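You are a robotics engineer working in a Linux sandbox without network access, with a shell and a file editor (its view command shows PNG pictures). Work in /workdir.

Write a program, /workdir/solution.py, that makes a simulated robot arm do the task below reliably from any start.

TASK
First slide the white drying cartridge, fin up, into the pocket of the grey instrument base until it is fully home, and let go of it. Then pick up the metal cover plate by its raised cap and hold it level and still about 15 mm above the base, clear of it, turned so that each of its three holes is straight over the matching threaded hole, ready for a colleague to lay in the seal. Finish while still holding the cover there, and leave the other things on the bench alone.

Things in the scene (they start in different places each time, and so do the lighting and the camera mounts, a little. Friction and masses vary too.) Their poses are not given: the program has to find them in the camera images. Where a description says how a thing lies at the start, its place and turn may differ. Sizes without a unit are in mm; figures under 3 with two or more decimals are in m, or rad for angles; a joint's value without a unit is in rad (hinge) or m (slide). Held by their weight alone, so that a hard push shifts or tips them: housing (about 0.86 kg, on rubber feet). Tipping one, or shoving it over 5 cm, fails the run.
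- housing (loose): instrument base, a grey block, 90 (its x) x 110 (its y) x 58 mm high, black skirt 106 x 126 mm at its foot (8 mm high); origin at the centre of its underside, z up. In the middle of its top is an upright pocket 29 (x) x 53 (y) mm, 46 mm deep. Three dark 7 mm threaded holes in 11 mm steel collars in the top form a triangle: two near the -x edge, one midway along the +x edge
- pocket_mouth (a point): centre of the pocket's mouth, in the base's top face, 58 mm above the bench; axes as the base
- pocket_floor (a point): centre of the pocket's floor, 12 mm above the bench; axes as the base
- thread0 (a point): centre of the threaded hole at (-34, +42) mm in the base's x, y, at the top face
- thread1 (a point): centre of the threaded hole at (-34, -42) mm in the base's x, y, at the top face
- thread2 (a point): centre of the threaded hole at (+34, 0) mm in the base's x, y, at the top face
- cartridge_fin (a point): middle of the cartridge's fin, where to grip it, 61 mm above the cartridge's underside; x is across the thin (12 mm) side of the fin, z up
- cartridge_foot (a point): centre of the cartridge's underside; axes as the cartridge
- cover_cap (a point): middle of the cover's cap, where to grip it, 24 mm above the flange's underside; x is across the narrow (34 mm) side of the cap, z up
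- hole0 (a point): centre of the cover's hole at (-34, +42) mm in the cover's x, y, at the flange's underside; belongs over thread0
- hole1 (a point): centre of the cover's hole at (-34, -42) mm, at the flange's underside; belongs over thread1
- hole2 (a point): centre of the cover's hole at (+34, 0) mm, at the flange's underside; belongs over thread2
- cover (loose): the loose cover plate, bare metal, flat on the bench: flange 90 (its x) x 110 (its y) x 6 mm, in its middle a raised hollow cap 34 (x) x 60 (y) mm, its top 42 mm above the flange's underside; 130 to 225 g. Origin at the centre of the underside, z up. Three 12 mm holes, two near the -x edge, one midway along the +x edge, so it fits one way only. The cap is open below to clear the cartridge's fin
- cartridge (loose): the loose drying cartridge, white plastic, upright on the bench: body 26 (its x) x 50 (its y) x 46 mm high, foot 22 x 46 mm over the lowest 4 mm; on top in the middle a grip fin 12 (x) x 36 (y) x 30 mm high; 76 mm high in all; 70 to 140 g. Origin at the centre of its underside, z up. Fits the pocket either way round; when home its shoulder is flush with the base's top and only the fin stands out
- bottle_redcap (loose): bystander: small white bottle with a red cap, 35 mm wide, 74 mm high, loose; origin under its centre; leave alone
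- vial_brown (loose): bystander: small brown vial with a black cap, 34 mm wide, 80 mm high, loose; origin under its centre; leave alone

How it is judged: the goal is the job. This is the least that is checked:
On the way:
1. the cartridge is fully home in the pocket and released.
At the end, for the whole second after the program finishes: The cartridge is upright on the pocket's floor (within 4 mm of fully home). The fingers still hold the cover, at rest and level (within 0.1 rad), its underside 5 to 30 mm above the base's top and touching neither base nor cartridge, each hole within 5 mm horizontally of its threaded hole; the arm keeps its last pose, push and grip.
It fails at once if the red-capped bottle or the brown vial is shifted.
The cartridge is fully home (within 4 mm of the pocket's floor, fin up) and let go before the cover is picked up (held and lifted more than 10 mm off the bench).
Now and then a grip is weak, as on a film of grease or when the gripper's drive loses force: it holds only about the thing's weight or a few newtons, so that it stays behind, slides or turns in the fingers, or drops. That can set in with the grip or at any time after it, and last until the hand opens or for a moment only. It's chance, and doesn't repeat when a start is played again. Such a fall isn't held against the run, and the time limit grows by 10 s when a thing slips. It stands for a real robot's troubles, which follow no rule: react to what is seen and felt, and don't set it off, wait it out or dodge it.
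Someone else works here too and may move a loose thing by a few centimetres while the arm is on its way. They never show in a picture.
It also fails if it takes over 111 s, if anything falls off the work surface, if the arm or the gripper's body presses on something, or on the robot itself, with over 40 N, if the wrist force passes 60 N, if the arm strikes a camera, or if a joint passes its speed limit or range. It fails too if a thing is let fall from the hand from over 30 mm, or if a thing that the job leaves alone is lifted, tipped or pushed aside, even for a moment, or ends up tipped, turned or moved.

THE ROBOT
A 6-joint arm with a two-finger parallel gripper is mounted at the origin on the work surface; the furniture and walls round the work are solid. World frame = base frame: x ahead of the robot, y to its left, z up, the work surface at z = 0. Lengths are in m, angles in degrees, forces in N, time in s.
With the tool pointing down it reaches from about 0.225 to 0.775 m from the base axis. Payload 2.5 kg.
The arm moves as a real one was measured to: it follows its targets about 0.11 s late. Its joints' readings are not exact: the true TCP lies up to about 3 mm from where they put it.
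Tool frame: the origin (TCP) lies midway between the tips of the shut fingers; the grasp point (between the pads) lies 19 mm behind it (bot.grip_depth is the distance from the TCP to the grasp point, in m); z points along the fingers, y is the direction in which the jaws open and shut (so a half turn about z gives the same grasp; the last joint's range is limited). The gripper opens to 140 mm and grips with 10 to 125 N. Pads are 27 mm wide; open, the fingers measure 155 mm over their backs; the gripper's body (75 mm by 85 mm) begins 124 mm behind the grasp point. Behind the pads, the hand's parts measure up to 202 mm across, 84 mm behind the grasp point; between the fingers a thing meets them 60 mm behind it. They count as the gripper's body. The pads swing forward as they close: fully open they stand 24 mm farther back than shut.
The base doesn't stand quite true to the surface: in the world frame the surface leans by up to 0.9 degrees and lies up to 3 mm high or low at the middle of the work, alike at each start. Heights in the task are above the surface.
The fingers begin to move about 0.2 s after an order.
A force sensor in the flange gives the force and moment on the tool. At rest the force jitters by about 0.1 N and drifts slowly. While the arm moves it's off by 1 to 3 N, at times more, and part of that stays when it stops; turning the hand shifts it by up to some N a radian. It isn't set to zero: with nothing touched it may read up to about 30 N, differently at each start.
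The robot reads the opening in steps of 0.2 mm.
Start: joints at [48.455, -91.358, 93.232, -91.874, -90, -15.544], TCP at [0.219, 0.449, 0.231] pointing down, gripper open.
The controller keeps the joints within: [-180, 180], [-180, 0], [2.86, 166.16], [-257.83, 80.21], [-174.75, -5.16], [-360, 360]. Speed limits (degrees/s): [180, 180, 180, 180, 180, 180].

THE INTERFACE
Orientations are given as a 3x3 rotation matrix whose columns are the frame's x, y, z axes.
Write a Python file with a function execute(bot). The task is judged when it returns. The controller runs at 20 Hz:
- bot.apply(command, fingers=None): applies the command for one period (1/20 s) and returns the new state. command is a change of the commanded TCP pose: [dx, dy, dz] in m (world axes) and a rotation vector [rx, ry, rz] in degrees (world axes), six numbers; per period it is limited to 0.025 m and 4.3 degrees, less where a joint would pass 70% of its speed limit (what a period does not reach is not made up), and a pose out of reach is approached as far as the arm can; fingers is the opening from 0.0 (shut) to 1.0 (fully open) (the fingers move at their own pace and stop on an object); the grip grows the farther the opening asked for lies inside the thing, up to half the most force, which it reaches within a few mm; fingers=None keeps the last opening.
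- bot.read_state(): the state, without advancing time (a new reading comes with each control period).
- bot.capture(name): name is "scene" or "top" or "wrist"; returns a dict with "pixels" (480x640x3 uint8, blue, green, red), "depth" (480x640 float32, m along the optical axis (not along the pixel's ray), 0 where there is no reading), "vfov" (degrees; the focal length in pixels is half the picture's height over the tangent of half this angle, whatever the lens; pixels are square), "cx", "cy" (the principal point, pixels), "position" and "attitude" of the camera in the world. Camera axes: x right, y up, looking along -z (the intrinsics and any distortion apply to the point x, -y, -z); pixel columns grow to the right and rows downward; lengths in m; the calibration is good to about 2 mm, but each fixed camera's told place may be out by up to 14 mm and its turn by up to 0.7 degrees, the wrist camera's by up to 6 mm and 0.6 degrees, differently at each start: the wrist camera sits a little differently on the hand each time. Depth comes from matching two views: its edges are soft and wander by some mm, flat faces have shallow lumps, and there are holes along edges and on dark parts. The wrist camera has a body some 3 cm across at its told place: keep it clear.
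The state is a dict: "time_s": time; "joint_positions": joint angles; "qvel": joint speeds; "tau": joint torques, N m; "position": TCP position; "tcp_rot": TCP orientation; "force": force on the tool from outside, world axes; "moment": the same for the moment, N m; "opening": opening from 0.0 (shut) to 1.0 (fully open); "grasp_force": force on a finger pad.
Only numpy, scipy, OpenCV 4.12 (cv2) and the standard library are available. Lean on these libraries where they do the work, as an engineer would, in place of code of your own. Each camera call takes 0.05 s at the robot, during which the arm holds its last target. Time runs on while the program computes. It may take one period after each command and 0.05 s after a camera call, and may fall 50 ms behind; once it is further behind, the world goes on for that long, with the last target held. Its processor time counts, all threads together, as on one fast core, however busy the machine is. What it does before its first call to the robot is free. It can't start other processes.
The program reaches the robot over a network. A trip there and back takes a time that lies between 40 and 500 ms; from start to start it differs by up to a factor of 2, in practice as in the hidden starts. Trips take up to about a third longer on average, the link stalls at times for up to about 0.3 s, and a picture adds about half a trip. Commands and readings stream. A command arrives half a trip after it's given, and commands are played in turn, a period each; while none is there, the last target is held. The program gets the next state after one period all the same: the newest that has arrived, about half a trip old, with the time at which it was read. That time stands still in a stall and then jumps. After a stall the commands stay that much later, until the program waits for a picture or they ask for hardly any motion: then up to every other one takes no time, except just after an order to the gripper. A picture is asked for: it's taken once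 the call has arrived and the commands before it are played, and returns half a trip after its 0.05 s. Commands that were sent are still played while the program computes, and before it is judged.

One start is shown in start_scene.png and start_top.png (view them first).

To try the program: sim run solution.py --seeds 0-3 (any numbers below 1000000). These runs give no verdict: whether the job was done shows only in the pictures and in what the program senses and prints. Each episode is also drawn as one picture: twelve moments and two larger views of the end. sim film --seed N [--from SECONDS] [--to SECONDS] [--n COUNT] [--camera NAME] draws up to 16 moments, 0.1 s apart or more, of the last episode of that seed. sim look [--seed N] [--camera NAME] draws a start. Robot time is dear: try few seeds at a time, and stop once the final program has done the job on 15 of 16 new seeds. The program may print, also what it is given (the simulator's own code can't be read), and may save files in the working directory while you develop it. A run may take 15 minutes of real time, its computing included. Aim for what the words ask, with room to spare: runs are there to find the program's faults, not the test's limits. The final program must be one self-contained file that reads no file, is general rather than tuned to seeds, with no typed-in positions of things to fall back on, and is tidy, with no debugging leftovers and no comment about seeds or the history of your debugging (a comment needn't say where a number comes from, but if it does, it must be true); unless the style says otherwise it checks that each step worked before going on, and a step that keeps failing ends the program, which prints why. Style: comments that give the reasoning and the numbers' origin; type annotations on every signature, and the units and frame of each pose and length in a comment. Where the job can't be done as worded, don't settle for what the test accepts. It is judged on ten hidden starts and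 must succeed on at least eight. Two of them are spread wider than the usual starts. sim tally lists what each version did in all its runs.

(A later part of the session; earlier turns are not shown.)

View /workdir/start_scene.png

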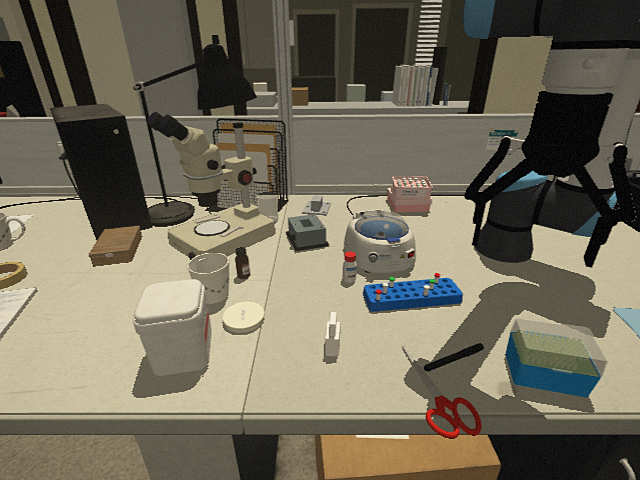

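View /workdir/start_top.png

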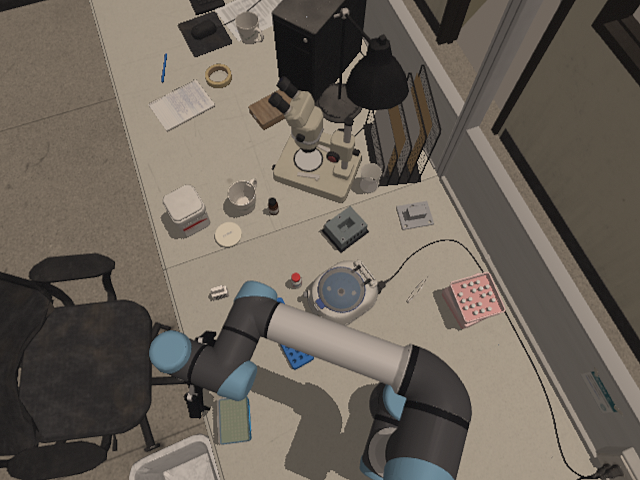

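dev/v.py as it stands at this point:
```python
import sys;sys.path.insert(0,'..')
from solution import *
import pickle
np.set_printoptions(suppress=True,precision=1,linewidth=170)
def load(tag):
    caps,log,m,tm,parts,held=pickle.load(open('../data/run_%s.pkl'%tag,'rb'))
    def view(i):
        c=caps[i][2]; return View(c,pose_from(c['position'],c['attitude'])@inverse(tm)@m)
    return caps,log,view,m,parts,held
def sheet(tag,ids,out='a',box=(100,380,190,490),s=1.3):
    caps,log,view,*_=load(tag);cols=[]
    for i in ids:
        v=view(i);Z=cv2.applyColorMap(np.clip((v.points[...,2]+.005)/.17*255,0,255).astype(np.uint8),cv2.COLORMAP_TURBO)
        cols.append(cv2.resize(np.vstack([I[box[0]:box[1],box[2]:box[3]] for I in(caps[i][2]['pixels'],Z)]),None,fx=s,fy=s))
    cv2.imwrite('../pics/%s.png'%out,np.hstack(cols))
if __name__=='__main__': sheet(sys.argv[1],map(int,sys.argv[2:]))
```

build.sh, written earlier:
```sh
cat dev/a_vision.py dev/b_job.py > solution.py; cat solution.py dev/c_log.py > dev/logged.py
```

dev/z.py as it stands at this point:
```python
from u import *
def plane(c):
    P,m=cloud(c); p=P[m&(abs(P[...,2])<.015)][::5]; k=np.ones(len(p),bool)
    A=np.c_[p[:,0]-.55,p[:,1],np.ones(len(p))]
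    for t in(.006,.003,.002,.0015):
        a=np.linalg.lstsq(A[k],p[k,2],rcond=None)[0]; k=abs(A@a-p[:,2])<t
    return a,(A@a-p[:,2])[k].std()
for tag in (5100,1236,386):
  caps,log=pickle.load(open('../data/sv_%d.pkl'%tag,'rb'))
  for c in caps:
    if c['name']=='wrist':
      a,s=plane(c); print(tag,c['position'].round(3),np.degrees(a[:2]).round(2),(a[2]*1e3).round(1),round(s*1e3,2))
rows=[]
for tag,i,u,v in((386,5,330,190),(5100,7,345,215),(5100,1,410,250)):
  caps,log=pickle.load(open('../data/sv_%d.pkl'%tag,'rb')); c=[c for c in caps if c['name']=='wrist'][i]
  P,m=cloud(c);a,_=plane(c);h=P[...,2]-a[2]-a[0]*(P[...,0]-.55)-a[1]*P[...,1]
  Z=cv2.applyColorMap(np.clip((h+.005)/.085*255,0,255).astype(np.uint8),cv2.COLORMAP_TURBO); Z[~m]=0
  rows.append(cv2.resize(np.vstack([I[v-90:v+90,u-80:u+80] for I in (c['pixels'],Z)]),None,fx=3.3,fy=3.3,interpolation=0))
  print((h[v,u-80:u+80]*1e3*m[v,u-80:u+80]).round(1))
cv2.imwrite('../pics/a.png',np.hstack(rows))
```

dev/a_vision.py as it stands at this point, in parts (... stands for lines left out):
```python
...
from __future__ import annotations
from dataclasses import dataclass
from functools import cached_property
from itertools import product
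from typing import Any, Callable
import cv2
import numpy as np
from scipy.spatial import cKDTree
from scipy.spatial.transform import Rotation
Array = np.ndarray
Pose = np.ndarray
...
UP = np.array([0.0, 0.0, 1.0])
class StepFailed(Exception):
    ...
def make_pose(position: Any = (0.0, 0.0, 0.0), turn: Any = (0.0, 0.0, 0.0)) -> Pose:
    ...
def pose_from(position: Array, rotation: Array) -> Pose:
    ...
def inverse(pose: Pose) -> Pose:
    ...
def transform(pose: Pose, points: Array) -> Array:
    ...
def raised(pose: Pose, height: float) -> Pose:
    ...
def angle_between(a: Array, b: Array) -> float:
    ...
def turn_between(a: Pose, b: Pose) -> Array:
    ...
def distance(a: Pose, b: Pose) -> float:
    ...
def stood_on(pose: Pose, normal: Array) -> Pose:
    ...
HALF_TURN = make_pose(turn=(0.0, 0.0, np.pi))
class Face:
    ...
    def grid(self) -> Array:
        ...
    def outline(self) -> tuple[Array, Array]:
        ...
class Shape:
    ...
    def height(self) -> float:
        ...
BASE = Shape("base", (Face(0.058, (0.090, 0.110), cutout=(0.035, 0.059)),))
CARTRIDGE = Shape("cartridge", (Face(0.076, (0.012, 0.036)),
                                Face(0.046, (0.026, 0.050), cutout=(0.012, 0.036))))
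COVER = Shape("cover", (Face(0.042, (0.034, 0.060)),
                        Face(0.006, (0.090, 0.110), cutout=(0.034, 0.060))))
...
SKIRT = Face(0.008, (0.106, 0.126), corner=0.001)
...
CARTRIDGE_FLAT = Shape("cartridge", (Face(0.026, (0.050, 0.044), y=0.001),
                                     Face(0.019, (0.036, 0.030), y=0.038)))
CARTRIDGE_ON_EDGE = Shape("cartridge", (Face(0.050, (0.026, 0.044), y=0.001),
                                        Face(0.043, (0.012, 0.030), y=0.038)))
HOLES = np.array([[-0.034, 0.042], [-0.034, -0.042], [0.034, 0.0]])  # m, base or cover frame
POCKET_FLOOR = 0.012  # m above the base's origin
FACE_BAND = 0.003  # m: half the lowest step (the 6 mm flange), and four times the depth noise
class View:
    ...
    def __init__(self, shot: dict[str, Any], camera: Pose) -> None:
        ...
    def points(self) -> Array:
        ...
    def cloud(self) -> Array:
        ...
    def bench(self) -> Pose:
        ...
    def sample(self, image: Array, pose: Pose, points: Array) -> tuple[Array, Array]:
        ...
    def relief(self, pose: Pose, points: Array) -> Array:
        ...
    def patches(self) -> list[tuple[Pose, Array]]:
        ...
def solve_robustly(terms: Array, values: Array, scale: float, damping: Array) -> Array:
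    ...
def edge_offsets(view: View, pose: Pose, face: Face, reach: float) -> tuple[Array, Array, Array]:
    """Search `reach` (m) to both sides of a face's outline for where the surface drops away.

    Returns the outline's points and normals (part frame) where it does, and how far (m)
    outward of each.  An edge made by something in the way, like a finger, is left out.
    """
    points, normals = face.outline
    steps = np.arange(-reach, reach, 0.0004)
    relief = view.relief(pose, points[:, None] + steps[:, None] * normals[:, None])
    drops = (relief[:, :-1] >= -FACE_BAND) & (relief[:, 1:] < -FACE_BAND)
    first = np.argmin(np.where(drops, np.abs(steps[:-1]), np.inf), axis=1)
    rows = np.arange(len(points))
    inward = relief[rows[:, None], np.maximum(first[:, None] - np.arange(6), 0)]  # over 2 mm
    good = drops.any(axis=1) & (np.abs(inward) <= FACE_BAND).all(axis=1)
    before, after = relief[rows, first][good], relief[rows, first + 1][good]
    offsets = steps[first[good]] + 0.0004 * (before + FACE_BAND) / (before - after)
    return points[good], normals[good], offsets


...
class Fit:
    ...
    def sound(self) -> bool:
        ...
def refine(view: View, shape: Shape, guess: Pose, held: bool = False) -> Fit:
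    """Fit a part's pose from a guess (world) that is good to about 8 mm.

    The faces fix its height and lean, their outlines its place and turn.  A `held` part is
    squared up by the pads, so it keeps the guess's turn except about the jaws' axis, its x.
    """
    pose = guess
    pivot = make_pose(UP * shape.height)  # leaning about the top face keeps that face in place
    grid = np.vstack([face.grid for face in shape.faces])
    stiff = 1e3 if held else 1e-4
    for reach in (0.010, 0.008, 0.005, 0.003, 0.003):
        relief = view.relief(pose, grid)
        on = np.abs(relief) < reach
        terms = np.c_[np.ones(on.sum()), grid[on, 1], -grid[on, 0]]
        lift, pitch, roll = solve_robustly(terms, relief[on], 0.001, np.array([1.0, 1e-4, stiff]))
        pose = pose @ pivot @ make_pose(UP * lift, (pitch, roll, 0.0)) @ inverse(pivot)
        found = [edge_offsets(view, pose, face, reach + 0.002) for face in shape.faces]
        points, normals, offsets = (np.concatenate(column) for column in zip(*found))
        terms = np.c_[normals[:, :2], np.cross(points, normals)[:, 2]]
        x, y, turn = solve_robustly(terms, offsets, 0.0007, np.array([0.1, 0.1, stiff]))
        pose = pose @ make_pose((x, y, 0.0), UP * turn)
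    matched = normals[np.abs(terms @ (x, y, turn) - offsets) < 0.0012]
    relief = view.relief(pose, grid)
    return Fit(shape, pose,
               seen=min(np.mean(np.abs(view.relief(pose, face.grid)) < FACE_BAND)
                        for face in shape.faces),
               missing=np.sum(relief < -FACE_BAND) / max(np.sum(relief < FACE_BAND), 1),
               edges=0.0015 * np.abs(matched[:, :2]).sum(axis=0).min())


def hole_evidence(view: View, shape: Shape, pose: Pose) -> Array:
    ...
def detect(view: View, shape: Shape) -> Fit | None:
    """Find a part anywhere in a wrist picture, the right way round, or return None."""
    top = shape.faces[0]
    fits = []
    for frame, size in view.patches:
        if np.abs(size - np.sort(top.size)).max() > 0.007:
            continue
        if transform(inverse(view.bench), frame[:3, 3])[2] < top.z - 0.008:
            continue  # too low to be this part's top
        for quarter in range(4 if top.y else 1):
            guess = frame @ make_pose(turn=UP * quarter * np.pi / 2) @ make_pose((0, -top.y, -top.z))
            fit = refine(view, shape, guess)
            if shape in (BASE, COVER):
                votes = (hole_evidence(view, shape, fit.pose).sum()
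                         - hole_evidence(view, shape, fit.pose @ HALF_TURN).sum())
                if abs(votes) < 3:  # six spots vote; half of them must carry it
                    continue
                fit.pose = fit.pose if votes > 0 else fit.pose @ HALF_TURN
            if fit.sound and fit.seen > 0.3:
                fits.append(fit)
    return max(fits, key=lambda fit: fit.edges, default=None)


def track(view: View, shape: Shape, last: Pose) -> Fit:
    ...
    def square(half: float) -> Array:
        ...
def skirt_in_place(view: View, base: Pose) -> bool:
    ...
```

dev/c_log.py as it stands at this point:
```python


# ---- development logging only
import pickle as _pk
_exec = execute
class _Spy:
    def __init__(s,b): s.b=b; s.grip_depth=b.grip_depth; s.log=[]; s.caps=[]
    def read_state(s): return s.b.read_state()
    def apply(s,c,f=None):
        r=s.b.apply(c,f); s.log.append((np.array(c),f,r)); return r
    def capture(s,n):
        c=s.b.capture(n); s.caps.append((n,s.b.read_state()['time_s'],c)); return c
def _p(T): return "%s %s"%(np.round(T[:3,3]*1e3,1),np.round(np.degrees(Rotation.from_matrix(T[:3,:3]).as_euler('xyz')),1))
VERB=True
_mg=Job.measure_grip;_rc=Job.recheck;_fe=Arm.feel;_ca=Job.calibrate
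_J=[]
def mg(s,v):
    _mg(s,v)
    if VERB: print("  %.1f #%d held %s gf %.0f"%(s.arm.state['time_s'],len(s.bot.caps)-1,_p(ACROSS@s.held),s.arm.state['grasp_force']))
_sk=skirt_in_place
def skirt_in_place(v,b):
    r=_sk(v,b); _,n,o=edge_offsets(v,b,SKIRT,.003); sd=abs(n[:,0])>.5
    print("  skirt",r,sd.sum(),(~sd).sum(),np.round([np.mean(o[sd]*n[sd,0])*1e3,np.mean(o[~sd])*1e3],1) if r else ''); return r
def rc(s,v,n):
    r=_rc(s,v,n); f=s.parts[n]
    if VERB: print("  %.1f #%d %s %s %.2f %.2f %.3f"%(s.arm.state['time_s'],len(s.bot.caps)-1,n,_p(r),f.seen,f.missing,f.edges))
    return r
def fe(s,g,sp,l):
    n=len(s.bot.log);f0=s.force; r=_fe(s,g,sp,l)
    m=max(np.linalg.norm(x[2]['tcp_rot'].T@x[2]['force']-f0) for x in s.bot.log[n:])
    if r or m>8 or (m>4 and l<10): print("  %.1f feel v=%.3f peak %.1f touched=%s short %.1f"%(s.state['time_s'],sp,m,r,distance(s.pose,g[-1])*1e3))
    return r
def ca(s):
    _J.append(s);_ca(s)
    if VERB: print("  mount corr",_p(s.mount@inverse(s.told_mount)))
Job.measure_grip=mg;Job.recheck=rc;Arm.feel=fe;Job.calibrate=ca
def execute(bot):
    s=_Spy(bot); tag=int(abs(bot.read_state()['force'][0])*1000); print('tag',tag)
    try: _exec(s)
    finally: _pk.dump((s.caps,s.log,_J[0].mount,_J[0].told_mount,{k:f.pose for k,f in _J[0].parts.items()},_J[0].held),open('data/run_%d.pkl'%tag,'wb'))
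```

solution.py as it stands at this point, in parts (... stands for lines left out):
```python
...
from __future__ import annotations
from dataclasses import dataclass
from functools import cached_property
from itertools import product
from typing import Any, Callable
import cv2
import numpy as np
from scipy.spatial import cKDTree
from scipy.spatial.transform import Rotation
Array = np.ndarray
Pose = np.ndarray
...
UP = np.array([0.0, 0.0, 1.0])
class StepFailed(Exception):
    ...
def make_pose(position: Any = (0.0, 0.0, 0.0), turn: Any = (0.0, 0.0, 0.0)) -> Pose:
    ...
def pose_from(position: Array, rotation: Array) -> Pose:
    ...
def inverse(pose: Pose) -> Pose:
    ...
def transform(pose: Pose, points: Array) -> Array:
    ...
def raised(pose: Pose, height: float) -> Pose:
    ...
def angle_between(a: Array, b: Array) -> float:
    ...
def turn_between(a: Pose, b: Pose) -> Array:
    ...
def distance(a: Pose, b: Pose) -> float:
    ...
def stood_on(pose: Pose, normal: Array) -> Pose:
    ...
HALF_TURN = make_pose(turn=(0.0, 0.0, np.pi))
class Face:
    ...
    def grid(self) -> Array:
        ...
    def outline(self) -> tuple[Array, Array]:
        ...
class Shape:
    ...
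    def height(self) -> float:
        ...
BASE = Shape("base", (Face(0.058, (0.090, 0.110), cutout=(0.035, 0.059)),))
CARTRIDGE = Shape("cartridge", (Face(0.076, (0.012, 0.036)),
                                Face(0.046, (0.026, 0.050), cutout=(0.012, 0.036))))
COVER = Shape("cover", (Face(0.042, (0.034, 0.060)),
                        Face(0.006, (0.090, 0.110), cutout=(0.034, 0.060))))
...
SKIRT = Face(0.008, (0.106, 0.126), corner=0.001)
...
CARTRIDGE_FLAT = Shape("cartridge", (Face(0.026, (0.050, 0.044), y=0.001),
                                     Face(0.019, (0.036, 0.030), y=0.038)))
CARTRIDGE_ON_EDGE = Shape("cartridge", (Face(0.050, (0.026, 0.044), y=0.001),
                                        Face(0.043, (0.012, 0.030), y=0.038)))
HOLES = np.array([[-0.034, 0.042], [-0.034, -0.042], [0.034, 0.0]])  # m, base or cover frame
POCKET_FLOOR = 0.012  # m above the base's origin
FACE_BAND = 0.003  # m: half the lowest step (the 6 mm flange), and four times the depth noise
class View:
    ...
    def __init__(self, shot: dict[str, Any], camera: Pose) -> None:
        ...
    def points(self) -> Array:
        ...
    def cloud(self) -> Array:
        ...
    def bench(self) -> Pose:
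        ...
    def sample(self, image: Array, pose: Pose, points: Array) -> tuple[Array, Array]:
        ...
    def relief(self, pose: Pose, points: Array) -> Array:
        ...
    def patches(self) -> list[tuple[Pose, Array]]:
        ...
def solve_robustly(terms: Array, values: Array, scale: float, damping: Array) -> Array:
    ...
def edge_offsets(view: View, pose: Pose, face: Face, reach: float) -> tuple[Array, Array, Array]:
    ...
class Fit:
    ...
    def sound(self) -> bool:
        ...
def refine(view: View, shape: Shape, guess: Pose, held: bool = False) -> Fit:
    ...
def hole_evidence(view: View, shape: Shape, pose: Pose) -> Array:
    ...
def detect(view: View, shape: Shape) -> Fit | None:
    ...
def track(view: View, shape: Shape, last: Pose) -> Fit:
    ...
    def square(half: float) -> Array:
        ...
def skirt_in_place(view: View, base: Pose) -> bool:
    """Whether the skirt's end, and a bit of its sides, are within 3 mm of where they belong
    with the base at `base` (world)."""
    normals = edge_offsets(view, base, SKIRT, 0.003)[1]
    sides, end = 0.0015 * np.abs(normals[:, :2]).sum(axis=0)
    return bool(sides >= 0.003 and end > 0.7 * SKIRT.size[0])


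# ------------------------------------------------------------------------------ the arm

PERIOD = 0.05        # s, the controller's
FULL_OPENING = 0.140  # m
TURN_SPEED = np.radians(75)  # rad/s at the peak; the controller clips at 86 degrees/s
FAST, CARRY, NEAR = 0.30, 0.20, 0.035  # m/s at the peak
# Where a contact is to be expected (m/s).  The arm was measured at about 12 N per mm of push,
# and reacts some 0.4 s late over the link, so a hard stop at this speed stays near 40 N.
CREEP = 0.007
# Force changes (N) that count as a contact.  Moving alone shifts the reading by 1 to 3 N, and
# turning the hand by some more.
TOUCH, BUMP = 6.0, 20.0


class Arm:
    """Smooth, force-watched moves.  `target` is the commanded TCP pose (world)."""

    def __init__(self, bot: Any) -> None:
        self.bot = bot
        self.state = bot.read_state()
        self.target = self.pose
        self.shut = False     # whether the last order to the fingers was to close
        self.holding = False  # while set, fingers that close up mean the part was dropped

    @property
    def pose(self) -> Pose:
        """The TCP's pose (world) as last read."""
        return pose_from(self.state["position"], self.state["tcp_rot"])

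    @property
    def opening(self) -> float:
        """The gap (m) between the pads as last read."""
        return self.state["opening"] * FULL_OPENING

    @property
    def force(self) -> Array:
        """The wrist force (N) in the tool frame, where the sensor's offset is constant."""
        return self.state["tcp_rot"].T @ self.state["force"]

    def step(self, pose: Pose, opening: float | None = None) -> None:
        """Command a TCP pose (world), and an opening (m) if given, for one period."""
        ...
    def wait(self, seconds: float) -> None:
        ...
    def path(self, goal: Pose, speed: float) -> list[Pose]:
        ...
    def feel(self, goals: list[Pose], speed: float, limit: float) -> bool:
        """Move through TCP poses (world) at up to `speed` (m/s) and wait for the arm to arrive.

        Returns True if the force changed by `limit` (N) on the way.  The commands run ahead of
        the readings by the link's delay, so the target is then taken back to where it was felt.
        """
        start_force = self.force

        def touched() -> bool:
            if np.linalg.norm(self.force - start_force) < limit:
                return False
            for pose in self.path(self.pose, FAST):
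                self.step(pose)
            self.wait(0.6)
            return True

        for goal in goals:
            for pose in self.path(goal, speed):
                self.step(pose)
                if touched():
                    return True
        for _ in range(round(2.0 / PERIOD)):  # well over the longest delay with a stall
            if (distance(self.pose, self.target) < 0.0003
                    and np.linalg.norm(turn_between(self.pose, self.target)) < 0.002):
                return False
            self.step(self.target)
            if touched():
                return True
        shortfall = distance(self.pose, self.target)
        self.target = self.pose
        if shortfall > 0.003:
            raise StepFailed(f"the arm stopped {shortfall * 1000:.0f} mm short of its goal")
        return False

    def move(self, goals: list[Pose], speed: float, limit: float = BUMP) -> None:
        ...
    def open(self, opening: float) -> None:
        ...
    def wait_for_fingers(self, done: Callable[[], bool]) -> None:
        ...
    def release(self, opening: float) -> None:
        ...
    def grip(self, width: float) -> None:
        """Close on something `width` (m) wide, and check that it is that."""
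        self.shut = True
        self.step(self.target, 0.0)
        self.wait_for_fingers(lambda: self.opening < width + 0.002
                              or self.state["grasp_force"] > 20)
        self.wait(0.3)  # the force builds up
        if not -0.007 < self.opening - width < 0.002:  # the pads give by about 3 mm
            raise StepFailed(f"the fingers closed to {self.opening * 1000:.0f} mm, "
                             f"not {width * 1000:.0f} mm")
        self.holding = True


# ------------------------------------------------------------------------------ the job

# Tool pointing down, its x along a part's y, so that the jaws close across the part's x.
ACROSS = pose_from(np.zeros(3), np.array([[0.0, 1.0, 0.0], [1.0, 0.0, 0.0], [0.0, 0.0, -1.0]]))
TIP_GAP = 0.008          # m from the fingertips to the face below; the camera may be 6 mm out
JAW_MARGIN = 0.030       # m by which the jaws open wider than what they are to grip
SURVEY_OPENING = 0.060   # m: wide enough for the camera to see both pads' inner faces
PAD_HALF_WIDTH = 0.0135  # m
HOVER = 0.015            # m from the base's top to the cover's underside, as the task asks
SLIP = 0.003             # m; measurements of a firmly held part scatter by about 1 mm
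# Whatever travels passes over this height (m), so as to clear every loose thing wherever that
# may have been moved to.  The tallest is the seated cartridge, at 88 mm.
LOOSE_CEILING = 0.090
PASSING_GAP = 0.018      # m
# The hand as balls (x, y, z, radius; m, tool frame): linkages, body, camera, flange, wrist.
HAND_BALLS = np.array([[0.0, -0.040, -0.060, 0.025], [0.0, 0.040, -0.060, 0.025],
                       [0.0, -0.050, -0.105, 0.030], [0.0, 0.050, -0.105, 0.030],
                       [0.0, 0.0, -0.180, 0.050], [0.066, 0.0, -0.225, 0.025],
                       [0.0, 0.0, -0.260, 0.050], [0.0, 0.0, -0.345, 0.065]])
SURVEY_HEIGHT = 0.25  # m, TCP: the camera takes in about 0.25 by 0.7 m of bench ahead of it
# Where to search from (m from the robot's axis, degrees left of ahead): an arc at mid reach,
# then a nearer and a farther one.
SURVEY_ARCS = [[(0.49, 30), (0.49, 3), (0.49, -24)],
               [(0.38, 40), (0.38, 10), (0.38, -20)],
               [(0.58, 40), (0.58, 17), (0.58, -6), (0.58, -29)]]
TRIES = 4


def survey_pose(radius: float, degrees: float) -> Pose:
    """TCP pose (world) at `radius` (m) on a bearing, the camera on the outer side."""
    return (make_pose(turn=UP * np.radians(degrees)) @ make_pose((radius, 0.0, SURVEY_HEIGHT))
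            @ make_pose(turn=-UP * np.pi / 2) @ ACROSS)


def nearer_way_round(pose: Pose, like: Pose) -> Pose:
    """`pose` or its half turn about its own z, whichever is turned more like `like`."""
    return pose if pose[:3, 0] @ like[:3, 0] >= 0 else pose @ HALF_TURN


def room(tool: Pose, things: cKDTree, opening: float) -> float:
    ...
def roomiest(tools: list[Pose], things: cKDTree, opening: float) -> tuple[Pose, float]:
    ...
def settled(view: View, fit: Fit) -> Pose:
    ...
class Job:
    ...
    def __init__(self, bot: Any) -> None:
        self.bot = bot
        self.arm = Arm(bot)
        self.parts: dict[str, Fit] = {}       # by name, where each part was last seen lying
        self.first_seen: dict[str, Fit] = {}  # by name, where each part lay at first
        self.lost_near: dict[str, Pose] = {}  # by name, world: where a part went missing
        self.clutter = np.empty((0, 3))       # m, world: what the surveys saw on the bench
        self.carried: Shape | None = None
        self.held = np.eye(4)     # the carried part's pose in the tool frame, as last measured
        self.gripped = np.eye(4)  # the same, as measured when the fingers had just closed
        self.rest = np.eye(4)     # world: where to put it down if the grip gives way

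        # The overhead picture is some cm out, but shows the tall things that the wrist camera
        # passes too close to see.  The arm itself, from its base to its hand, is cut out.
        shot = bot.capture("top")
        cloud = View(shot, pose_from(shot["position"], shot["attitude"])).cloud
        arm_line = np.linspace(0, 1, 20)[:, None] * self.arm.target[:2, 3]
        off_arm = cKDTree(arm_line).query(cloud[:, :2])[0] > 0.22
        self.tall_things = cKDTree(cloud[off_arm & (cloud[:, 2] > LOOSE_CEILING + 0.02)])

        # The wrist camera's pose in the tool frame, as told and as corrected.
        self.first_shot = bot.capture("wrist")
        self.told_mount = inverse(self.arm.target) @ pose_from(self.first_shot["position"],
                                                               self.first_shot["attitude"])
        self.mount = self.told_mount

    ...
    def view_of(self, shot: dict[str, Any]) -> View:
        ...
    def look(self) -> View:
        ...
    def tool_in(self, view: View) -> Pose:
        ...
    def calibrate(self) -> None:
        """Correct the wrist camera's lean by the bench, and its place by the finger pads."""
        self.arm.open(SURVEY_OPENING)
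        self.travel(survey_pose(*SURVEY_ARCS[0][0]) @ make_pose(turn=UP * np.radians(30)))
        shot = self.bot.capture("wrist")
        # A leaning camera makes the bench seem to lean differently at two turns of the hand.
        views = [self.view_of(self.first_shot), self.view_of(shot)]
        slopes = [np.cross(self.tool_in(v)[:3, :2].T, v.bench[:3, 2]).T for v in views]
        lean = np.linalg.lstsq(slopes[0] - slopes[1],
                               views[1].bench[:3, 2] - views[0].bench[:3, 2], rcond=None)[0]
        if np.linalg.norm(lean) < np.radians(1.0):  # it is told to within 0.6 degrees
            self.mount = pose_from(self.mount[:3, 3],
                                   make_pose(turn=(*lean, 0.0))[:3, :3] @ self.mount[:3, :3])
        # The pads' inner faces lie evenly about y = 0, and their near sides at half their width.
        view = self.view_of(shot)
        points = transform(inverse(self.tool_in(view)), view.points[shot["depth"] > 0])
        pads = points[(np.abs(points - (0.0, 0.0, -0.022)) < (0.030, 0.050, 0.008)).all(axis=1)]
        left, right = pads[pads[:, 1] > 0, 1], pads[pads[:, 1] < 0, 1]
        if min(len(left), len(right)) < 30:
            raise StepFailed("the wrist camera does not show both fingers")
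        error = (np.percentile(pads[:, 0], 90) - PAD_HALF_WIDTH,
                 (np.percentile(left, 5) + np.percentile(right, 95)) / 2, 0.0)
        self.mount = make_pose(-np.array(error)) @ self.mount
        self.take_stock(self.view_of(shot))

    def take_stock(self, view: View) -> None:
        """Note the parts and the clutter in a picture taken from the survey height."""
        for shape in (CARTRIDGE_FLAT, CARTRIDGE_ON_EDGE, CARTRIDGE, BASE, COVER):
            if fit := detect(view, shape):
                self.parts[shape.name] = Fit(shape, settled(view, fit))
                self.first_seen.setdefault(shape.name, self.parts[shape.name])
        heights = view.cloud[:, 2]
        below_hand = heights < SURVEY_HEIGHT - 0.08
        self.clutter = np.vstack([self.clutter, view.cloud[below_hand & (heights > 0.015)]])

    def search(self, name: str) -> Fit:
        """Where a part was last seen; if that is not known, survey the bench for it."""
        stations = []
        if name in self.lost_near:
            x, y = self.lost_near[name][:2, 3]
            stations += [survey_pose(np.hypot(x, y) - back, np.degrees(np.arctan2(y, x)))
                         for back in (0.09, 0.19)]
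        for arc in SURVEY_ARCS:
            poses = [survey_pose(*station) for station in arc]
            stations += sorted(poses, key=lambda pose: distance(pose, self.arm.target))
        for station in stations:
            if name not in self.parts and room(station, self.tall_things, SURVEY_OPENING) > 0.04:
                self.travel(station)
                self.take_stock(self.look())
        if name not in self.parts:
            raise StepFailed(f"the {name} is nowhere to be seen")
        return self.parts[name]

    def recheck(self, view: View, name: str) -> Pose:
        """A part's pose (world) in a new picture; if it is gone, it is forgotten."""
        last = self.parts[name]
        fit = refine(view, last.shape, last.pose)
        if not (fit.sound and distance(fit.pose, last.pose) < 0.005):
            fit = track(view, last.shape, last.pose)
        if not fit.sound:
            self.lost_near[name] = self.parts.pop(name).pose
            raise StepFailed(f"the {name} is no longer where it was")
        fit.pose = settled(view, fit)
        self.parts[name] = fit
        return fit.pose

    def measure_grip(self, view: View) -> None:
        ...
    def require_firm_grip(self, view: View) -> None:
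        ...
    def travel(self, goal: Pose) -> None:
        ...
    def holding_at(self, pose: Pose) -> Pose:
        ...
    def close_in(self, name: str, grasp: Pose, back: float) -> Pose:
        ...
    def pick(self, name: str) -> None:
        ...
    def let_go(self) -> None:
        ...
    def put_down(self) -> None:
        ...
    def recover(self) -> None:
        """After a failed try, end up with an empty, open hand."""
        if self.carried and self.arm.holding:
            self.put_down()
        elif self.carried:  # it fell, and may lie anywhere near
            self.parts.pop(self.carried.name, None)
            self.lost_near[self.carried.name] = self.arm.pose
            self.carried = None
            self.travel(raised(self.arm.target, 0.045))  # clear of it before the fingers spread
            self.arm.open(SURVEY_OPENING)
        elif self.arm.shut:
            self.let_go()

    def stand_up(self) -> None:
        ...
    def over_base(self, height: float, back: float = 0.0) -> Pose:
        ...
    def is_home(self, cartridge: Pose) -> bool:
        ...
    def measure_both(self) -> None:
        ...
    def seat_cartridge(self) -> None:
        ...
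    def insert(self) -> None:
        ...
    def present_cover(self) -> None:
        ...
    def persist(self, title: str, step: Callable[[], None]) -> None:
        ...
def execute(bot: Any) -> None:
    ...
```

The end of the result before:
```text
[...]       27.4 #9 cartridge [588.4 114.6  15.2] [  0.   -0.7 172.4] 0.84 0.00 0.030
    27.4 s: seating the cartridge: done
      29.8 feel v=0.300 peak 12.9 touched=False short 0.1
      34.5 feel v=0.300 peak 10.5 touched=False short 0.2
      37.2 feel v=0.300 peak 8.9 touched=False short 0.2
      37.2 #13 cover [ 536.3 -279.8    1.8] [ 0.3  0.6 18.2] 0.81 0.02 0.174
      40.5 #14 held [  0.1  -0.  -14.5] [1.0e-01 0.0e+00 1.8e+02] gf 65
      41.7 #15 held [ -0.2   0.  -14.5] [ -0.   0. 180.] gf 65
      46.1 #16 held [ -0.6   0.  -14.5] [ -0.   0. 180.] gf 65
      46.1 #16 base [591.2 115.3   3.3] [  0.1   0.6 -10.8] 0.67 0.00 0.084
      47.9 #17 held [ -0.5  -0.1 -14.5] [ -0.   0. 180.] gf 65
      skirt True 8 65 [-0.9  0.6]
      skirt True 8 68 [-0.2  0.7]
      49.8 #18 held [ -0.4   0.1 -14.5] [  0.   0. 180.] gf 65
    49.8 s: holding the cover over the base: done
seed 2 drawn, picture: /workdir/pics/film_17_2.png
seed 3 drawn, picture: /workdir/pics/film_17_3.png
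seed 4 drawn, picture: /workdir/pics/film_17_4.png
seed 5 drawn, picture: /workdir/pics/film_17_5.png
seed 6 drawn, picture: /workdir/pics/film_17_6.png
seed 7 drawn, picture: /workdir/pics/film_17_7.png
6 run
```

```bash
cd /workdir/dev; python3 -c "
from v import *
caps,log,view,m,parts,held=load(4625)
ims=[]
for i in range(2,len(caps)):
  v=view(i); ims.append(caps[i][2]['pixels'])
  for s in (CARTRIDGE_FLAT,CARTRIDGE_ON_EDGE,CARTRIDGE,BASE,COVER):
    f=detect(v,s)
    if f: print(i,s.name,s.height,f.pose[:3,3]*1e3,f.pose[:3,2],f.seen,f.missing,f.edges)
ims+= [caps[0][2]['pixels']]*(6-len(ims))
cv2.imwrite('../pics/a.png',np.vstack([np.hstack(ims[:3]),np.hstack(ims[3:6])]))
caps,log,view,m,parts,held=load(11473)
for i in (6,7,12,13):
  v=view(i);tool=v.camera@inverse(m); g=tool@inverse(make_pose((0,0,.0543))@ACROSS)
  f=refine(v,CARTRIDGE,g,True);print(i,(inverse(g)@f.pose)[:3,3]*1e3,f.seen,f.missing,f.edges,[(np.mean(abs(v.relief(f.pose,fa.grid))<.003).round(2),abs(edge_offsets(v,f.pose,fa,.004)[1]).sum(0)) for fa in CARTRIDGE.faces])
sheet(11473,(6,7,12),'b',(190,330,290,410),3.5)
caps,log,view,m,parts,held=load(1904)
for c,f,s in log[::4]:
  if 30<s['time_s']<42: print(round(s['time_s'],1),round(np.degrees(np.arctan2(*s['tcp_rot'][1::-1,0]))),round(s['joint_positions'][5]),s['force'],s['tcp_rot'].T@s['force'])
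"
```

View /workdir/pics/a.png

View /workdir/pics/b.png

```text
2 cover 0.042 [516.6 266.2   6.9] [ 0. -0.  1.] 0.9083094555873925 0.03397582489382555 0.14400000000000002
3 cover 0.042 [516.4 266.    6.8] [ 0. -0.  1.] 0.8825214899713467 0.02838283828382838 0.171
4 base 0.058 [574.2 -58.    5.3] [ 0. -0.  1.] 0.9863896848137536 0.013610315186246419 0.0405
4 cover 0.042 [514.1 264.4   6.6] [ 0. -0.  1.] 0.7979942693409742 0.027796842827728208 0.1485
5 base 0.058 [571.3 -59.    5. ] [ 0. -0.  1.] 0.998567335243553 0.0014326647564469914 0.10350000000000001
6 cartridge 0.05 [349.7  88.3  54.5] [-0.2  0.3  0.9] 0.6954732510288066 0.09970958373668926 0.0135
6 cover 0.042 [515.5 267.5   7. ] [ 0. -0.  1.] 0.6833810888252149 0.01981651376146789 0.1485
6 [-0.  -0.1  0. ] 0.3253588516746411 0.0024330900243309003 0.0135 [(np.float64(0.92), array([2., 9., 0.])), (np.float64(0.33), array([14., 14.,  0.]))]
7 [-0.2 -0.6  0.1] 0.32057416267942584 0.0 0.006 [(np.float64(0.9), array([ 2., 10.,  0.])), (np.float64(0.32), array([14., 14.,  0.]))]
12 [-0.1 -0.4  0.1] 0.32057416267942584 0.0 0.009000000000000001 [(np.float64(0.92), array([2., 9., 0.])), (np.float64(0.32), array([14., 14.,  0.]))]
13 [-0.  -0.7  0.1] 0.3229665071770335 0.0 0.021 [(np.float64(0.93), array([ 2., 10.,  0.])), (np.float64(0.32), array([14., 14.,  0.]))]
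30.4 -107 87 [  5.8 -18.6  -2.5] [ 16.1 -11.1   2.5]
30.6 -107 87 [  5.4 -18.   -2.7] [ 15.6 -10.4   2.7]
30.8 -107 87 [  5.2 -18.7  -1.4] [ 16.3 -10.4   1.4]
31.0 -107 87 [  5.4 -18.3  -0.2] [ 15.9 -10.6   0.2]
31.2 -106 86 [  5.6 -18.9  -2.7] [ 16.6 -10.6   2.7]
31.4 -98 79 [  6.6 -18.7  -3. ] [17.6 -9.2  3. ]
31.6 -85 66 [  6.5 -18.1  -2.8] [18.6 -4.9  2.8]
31.8 -70 52 [  6.8 -16.9  -2.3] [18.2 -0.4  2.3]
32.0 -55 39 [  7.6 -16.   -2. ] [17.5  2.8  2. ]
32.2 -40 24 [  8.3 -14.4  -2.6] [15.7  5.6  2.6]
32.4 -26 11 [  7.  -13.5  -2.9] [12.3  9.1  2.9]
32.6 -11 -3 [  6.9 -13.2  -2.1] [ 9.3 11.7  2.1]
32.8 -7 -7 [  7.3 -12.   -3.3] [ 8.7 11.1  3.3]
33.0 -18 4 [  6.9 -12.5  -1.9] [10.4  9.7  1.9]
33.2 -25 11 [  8.1 -14.2  -2.6] [13.4  9.4  2.6]
33.4 -26 11 [  7.6 -13.6  -2.3] [12.8  8.8  2.3]
33.6 -26 11 [  7.9 -13.3  -2.4] [12.9  8.5  2.4]
33.8 -26 11 [  7.8 -13.7  -2.4] [13.1  8.9  2.4]
33.9 -25 10 [  7.6 -14.   -1.7] [12.8  9.5  1.8]
34.2 -15 0 [  7.4 -13.1  -1.3] [10.5 10.8  1.3]
34.4 -4 -9 [  6.  -12.5  -2.8] [ 6.9 12.   2.8]
34.6 2 -15 [  6.  -11.7  -2.1] [ 5.5 12.   2.1]
35.2 3 -16 [  5.8 -11.8  -2.5] [ 5.2 12.1  2.5]
35.4 3 -16 [  5.9 -11.7  -2.3] [ 5.3 12.   2.3]
35.6 2 -16 [  6.1 -10.9  -2.3] [ 5.7 11.1  2.3]
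35.8 -2 -16 [  6.8 -11.7  -2.2] [ 7.3 11.5  2.2]
36.0 -9 -16 [  8.  -11.7  -3. ] [ 9.8 10.2  3. ]
36.2 -16 -16 [  7.1 -13.3  -1.8] [10.5 10.8  1.8]
36.4 -22 -16 [  7.7 -14.6  -3.2] [12.5 10.7  3.2]
36.6 -24 -16 [  6.5 -13.6  -1.9] [11.5  9.8  1.9]
37.2 -24 -16 [  7.2 -13.3  -2.2] [12.   9.3  2.2]
37.4 -24 -16 [  7.  -13.3  -2.4] [11.8  9.3  2.4]
37.6 -24 -16 [  7.1 -13.4  -2.3] [12.   9.3  2.3]
37.8 -22 -18 [  6.8 -12.8  -1.6] [11.2  9.2  1.6]
38.0 -12 -28 [  6.7 -12.   -1.6] [ 9.1 10.3  1.6]
38.2 2 -44 [  5.9 -13.   -2.9] [ 5.4 13.3  2.8]
38.4 17 -59 [  5.8 -11.5  -2.2] [ 2.2 12.7  2.1]
38.6 32 -75 [  4.5 -11.6  -1.7] [-2.2 12.2  1.6]
38.8 46 -89 [  3.2 -12.   -2.3] [-6.3 10.7  2.2]
39.0 53 -96 [  3.3 -11.7  -2.6] [-7.3  9.7  2.5]
39.2 54 -97 [  2.7 -11.3  -0.7] [-7.5  8.9  0.6]
39.4 54 -97 [  2.7 -11.5  -0.6] [-7.7  9.   0.5]
39.6 54 -97 [  3.7 -10.2  -3. ] [-6.   9.   2.9]
39.8 54 -97 [  2.9 -10.8  -4.5] [-7.   8.8  4.4]
40.0 54 -97 [  3.  -10.6  -3.8] [-6.8  8.8  3.7]
40.2 54 -97 [  2.6 -11.   -1.7] [-7.4  8.6  1.7]
40.4 54 -97 [  2.8 -12.1  -0.4] [-8.1  9.4  0.3]
40.6 54 -97 [  3.7 -10.9  -2.2] [-6.6  9.4  2.1]
40.8 54 -97 [  3.3 -11.2  -2.2] [-7.1  9.3  2.1]
41.0 54 -97 [  3.1 -11.1  -1.8] [-7.1  9.1  1.8]
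41.2 54 -97 [  2.4 -11.7  -1. ] [-8.   8.9  1. ]
41.4 54 -97 [  2.7 -10.2  -1.9] [-6.6  8.2  1.8]
41.6 54 -97 [  2.8 -11.2  -3.4] [-7.4  8.9  3.3]
41.8 54 -97 [  3.  -11.1  -1.6] [-7.2  9.   1.5]
```

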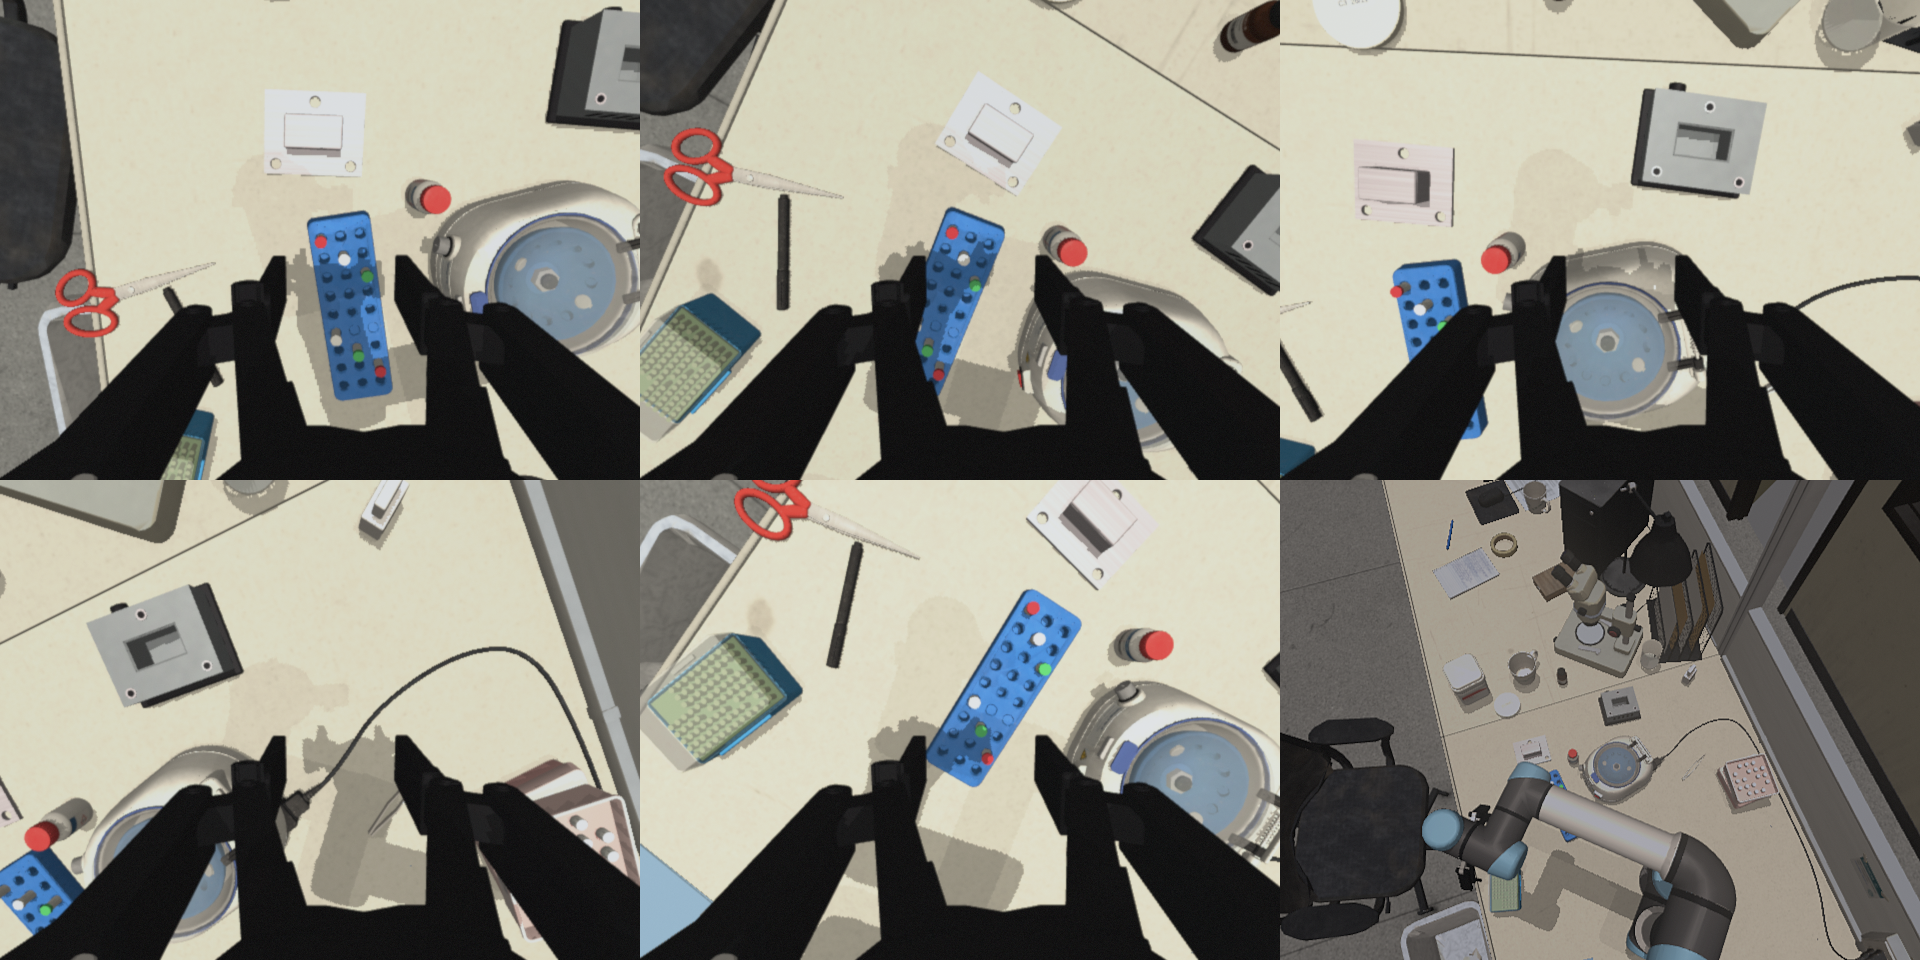

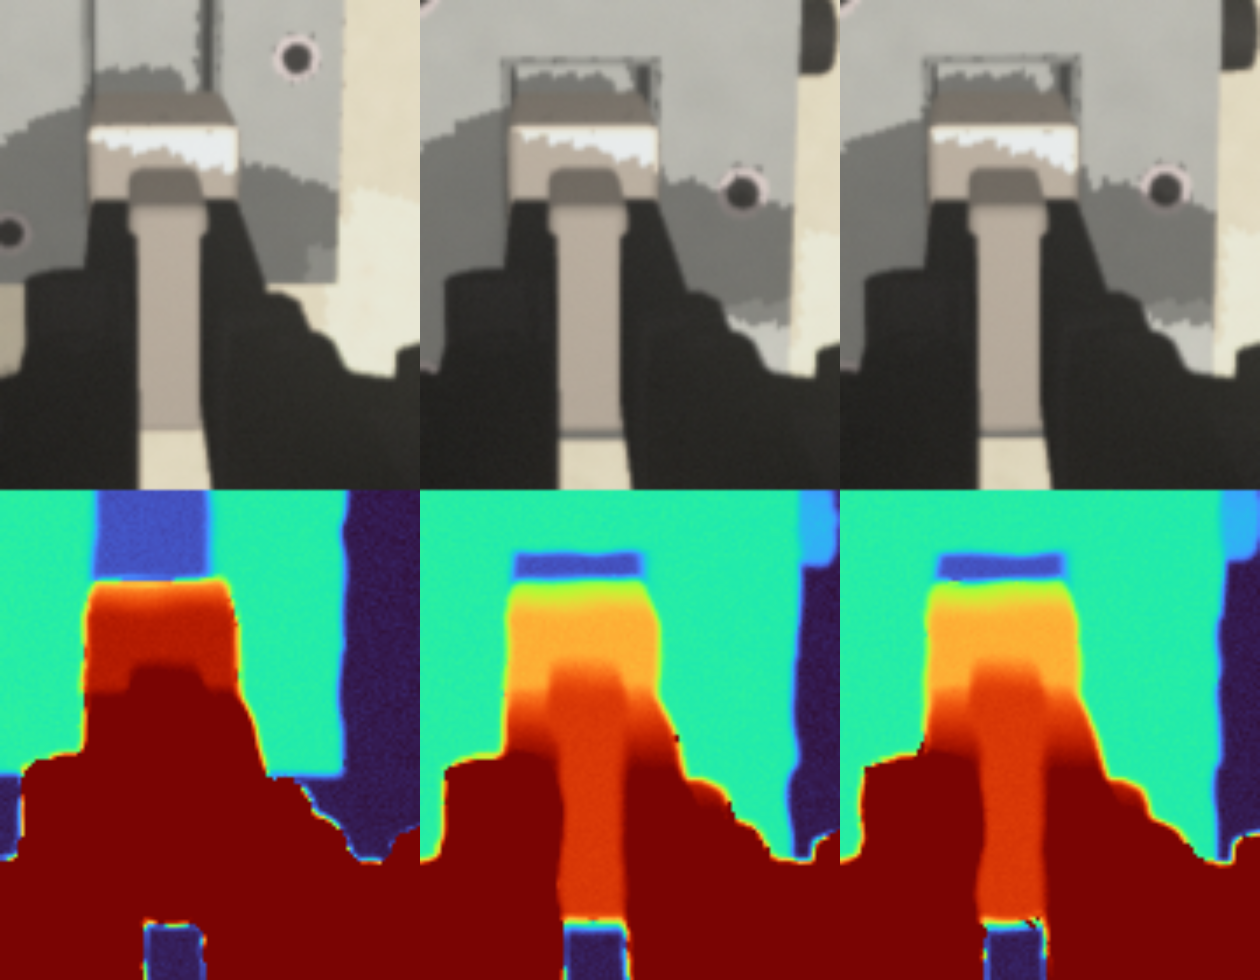

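```bash
cd /workdir; cat > dev/ed.py <<'E'
class Ed:
    def __init__(s,p): s.p=p; s.s=open(p).read()
    def __call__(s,a,b):
        assert s.s.count(a)==1,a
        s.s=s.s.replace(a,b); open(s.p,'w').write(s.s)
E
PYTHONPATH=dev python3 - <<'E'
from ed import Ed
r=Ed('dev/a_vision.py')
r("solve_robustly(terms, offsets, 0.0007,","solve_robustly(terms, offsets, 0.0015,")
r("- offsets) < 0.0012]","- offsets) < 0.002]")
r("    return points[good], normals[good], offsets\n","    # The smear of a depth edge makes faces measure 0.5 to 1 mm small on each side.\n    return points[good], normals[good], offsets + 0.0005\n")
r("            if fit.sound and fit.seen > 0.3:","            if fit.sound and fit.seen > 0.3 and fit.edges > 0.020:  # stricter than when tracking")
r=Ed('dev/b_job.py')
r('''# Force changes (N) that count as a contact.  Moving alone shifts the reading by 1 to 3 N, and
# turning the hand by some more.
TOUCH, BUMP = 6.0, 20.0
''','''TOUCH, BUMP = 6.0, 18.0  # N of change that count as contact; moving alone gives 1 to 3 N
TURN_DRIFT = 10.0        # N/rad allowed on top, as turning the hand shifts the reading
''')
r('''    @property
    def force(self) -> Array:
        """The wrist force (N) in the tool frame, where the sensor's offset is constant."""
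        return self.state["tcp_rot"].T @ self.state["force"]

''','')
r('''        start_force = self.force
''','''        start_force, start = self.state["force"], self.pose
''')
r('''            if np.linalg.norm(self.force - start_force) < limit:
''','''            drift = TURN_DRIFT * np.linalg.norm(turn_between(start, self.pose))
            if np.linalg.norm(self.state["force"] - start_force) < limit + drift:
''')
a=r.s.index('SURVEY_HEIGHT = ');b=r.s.index('TRIES = 4')
r(r.s[a:b],'''SURVEY_HEIGHT = 0.27  # m, TCP: the camera then takes in about 0.25 by 0.7 m of bench ahead of it
# A search pattern over the arm's reach (x, y; m, world): a row at mid reach, a farther one, a
# nearer one, and the flanks.
SURVEY_ROWS = [[(x, y) for y in (0.25, 0.0, -0.25)] for x in (0.46, 0.57, 0.35)]
SURVEY_ROWS += [[(x, y) for x in (0.48, 0.30) for y in (0.42, -0.42)]]
''')
a=r.s.index('def survey_pose(');b=r.s.index('def nearer_way_round')
r(r.s[a:b],'''def survey_pose(x: float, y: float) -> Pose:
    """The TCP pose (world) at survey height over x, y (m), the camera on its +x side."""
    return make_pose((x, y, SURVEY_HEIGHT), -UP * np.pi / 2) @ ACROSS


''')
r('''        self.travel(survey_pose(*SURVEY_ARCS[0][0]) @ make_pose(turn=UP * np.radians(30)))
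''','''        self.travel(survey_pose(*SURVEY_ROWS[0][0]))
''')
r('''        for shape in (CARTRIDGE_FLAT, CARTRIDGE_ON_EDGE, CARTRIDGE, BASE, COVER):
''','''        fallen = [CARTRIDGE_FLAT, CARTRIDGE_ON_EDGE] if CARTRIDGE.name in self.lost_near else []
        self.surveyed.append(self.tool_in(view))
        for shape in (*fallen, CARTRIDGE, BASE, COVER):
''')
r('''        self.clutter = np.empty((0, 3))  ''','''        self.surveyed: list[Pose] = []        # world: TCP poses searched from since then
        self.clutter = np.empty((0, 3))  ''')
a=r.s.index('            stations += [survey_pose(np.hypot');b=r.s.index('        if name not in self.parts:\n            raise')
r(r.s[a:b],'''            stations += [survey_pose(x - back, y) for back in (0.09, 0.18, 0.0)]
        for row in SURVEY_ROWS:
            poses = [survey_pose(x, y) for x, y in row]
            stations += sorted(poses, key=lambda pose: distance(pose, self.arm.target))
        for station in stations:
            if (name not in self.parts and room(station, self.tall_things, SURVEY_OPENING) > 0.04
                    and all(distance(station, done) > 0.02 for done in self.surveyed)):
                self.travel(station)
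                self.take_stock(self.look())
''')
r('''            raise StepFailed(f"the {name} is nowhere to be seen")
        return self.parts[name]
''','''            self.surveyed.clear()
            raise StepFailed(f"the {name} is nowhere to be seen")
        return self.parts[name]

    def lose(self, name: str, near: Pose) -> None:
        """Forget where a part is, except that it should be near this pose (world)."""
        self.parts.pop(name, None)
        self.lost_near[name] = near
        self.surveyed.clear()
''')
r("            self.lost_near[name] = self.parts.pop(name).pose\n","            self.lose(name, last.pose)\n")
r('''            self.parts.pop(self.carried.name, None)
            self.lost_near[self.carried.name] = self.arm.pose
''','''            self.lose(self.carried.name, self.arm.pose)
''')
r=Ed('dev/c_log.py')
r("f0=s.force;","f0=s.state['force'];")
r("x[2]['tcp_rot'].T@x[2]['force']-f0","x[2]['force']-f0")
r("VERB=True","np.set_printoptions(suppress=True)\nVERB=True")
r("m>8 or","m>12 or")
E
cat > dev/d_drop.py <<'E'

_ap=_Spy.apply
def ap(s,c,f=None):
    J=_J[0] if _J else None
    if not hasattr(s,'k'): s.k=0; s.n=0
    if s.k==0 and J and J.carried is WHAT and J.arm.target[2,3]>ZMIN and np.hypot(*(J.arm.target-J.rest)[:2,3])>DIST: s.k=1; print('INJECT drop at',J.arm.state['time_s'])
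    if 0<s.k<7: f=(J.arm.opening+.012)/.14 if s.k==1 else (0. if s.k==6 else None); s.k+=1
    return _ap(s,c,f)
_Spy.apply=ap
E
sh build.sh; (cat dev/logged.py; echo "WHAT=CARTRIDGE;ZMIN=.12;DIST=.04"; cat dev/d_drop.py) > dev/drop1.py; sim run dev/drop1.py --seeds 5-6
```

```text
seed 5: ran (46.48 s, 0.25 s of it while the program computed)
  peaks (forces smoothed over 0.04 s; joint_speed as a share of its limit): {'wrist_N': 54.25, 'joint_speed': 0.55}
  printed:
    tag 1904
      mount corr [-5.1 -2.5  0. ] [0.2 0.  0. ]
    2.4 s: calibrating the wrist camera: done
      7.6 #4 cartridge [494.5 353.5   2.6] [ 0.5  0.4 28.6] 0.84 0.00 0.041
      10.8 #5 held [  0.4  -0.3 -54.3] [  0.3   0.  180. ] gf 64
      11.9 #6 held [  0.3  -0.4 -54.3] [  0.5  -0.  180. ] gf 63
    INJECT drop at 13.35
    14.1 s: seating the cartridge: the part fell from the fingers
      19.9 #8 cartridge [574.4 190.9   1. ] [  -0.3   -0.5 -167.4] 0.99 0.00 0.116
      31.0 feel v=0.007 peak 23.5 touched=True short 3.3
      36.6 #9 cartridge [548.1 333.1   1.1] [  -0.4   -0.5 -152.2] 1.00 0.00 0.116
      41.8 feel v=0.035 peak 50.8 touched=True short 4.2
    41.8 s: seating the cartridge: the hand ran into something
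      43.4 feel v=0.035 peak 45.9 touched=True short 4.3
    43.4 s: seating the cartridge: the hand ran into something
      45.0 feel v=0.035 peak 43.0 touched=True short 4.6
    45.0 s: seating the cartridge: the hand ran into something
    Stopped: seating the cartridge failed 4 times.
seed 6: ran (31.14 s, 0.38 s of it while the program computed)
  peaks (forces smoothed over 0.04 s; joint_speed as a share of its limit): {'wrist_N': 3.62, 'joint_speed': 0.39}
  printed:
    tag 4625
      mount corr [ 0.  -2.9  0.2] [-0.   0.2 -0. ]
    2.8 s: calibrating the wrist camera: done
      10.4 #5 cartridge [ 605.7 -325.3    3.7] [ 0.4  0.6 35.4] 0.83 0.00 0.042
      13.8 #6 held [ -0.2  -0.3 -54. ] [-0.2  0.  -0. ] gf 12
      15.1 #7 held [ -0.1  -0.7 -65.9] [-0.6  0.  -0. ] gf 3
    15.1 s: seating the cartridge: the grip on the cartridge is weak
      19.2 #8 cartridge [ 605.3 -325.6    3.7] [ 0.4  0.6 35.6] 0.84 0.00 0.041
      22.5 #9 held [  0.1  -0.8 -54.2] [-0.7 -0.  -0. ] gf 63
      23.9 #10 held [  0.1  -0.8 -54.2] [-0.6 -0.  -0. ] gf 63
    INJECT drop at 25.475
    26.3 s: seating the cartridge: the part fell from the fingers
    29.1 s: seating the cartridge: there is no room to grip the fallen cartridge
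    29.1 s: seating the cartridge: there is no room to grip the fallen cartridge
    Stopped: seating the cartridge failed 4 times.
seed 5 drawn, picture: /workdir/pics/film_19_5.png
seed 6 drawn, picture: /workdir/pics/film_19_6.png
2 run
```

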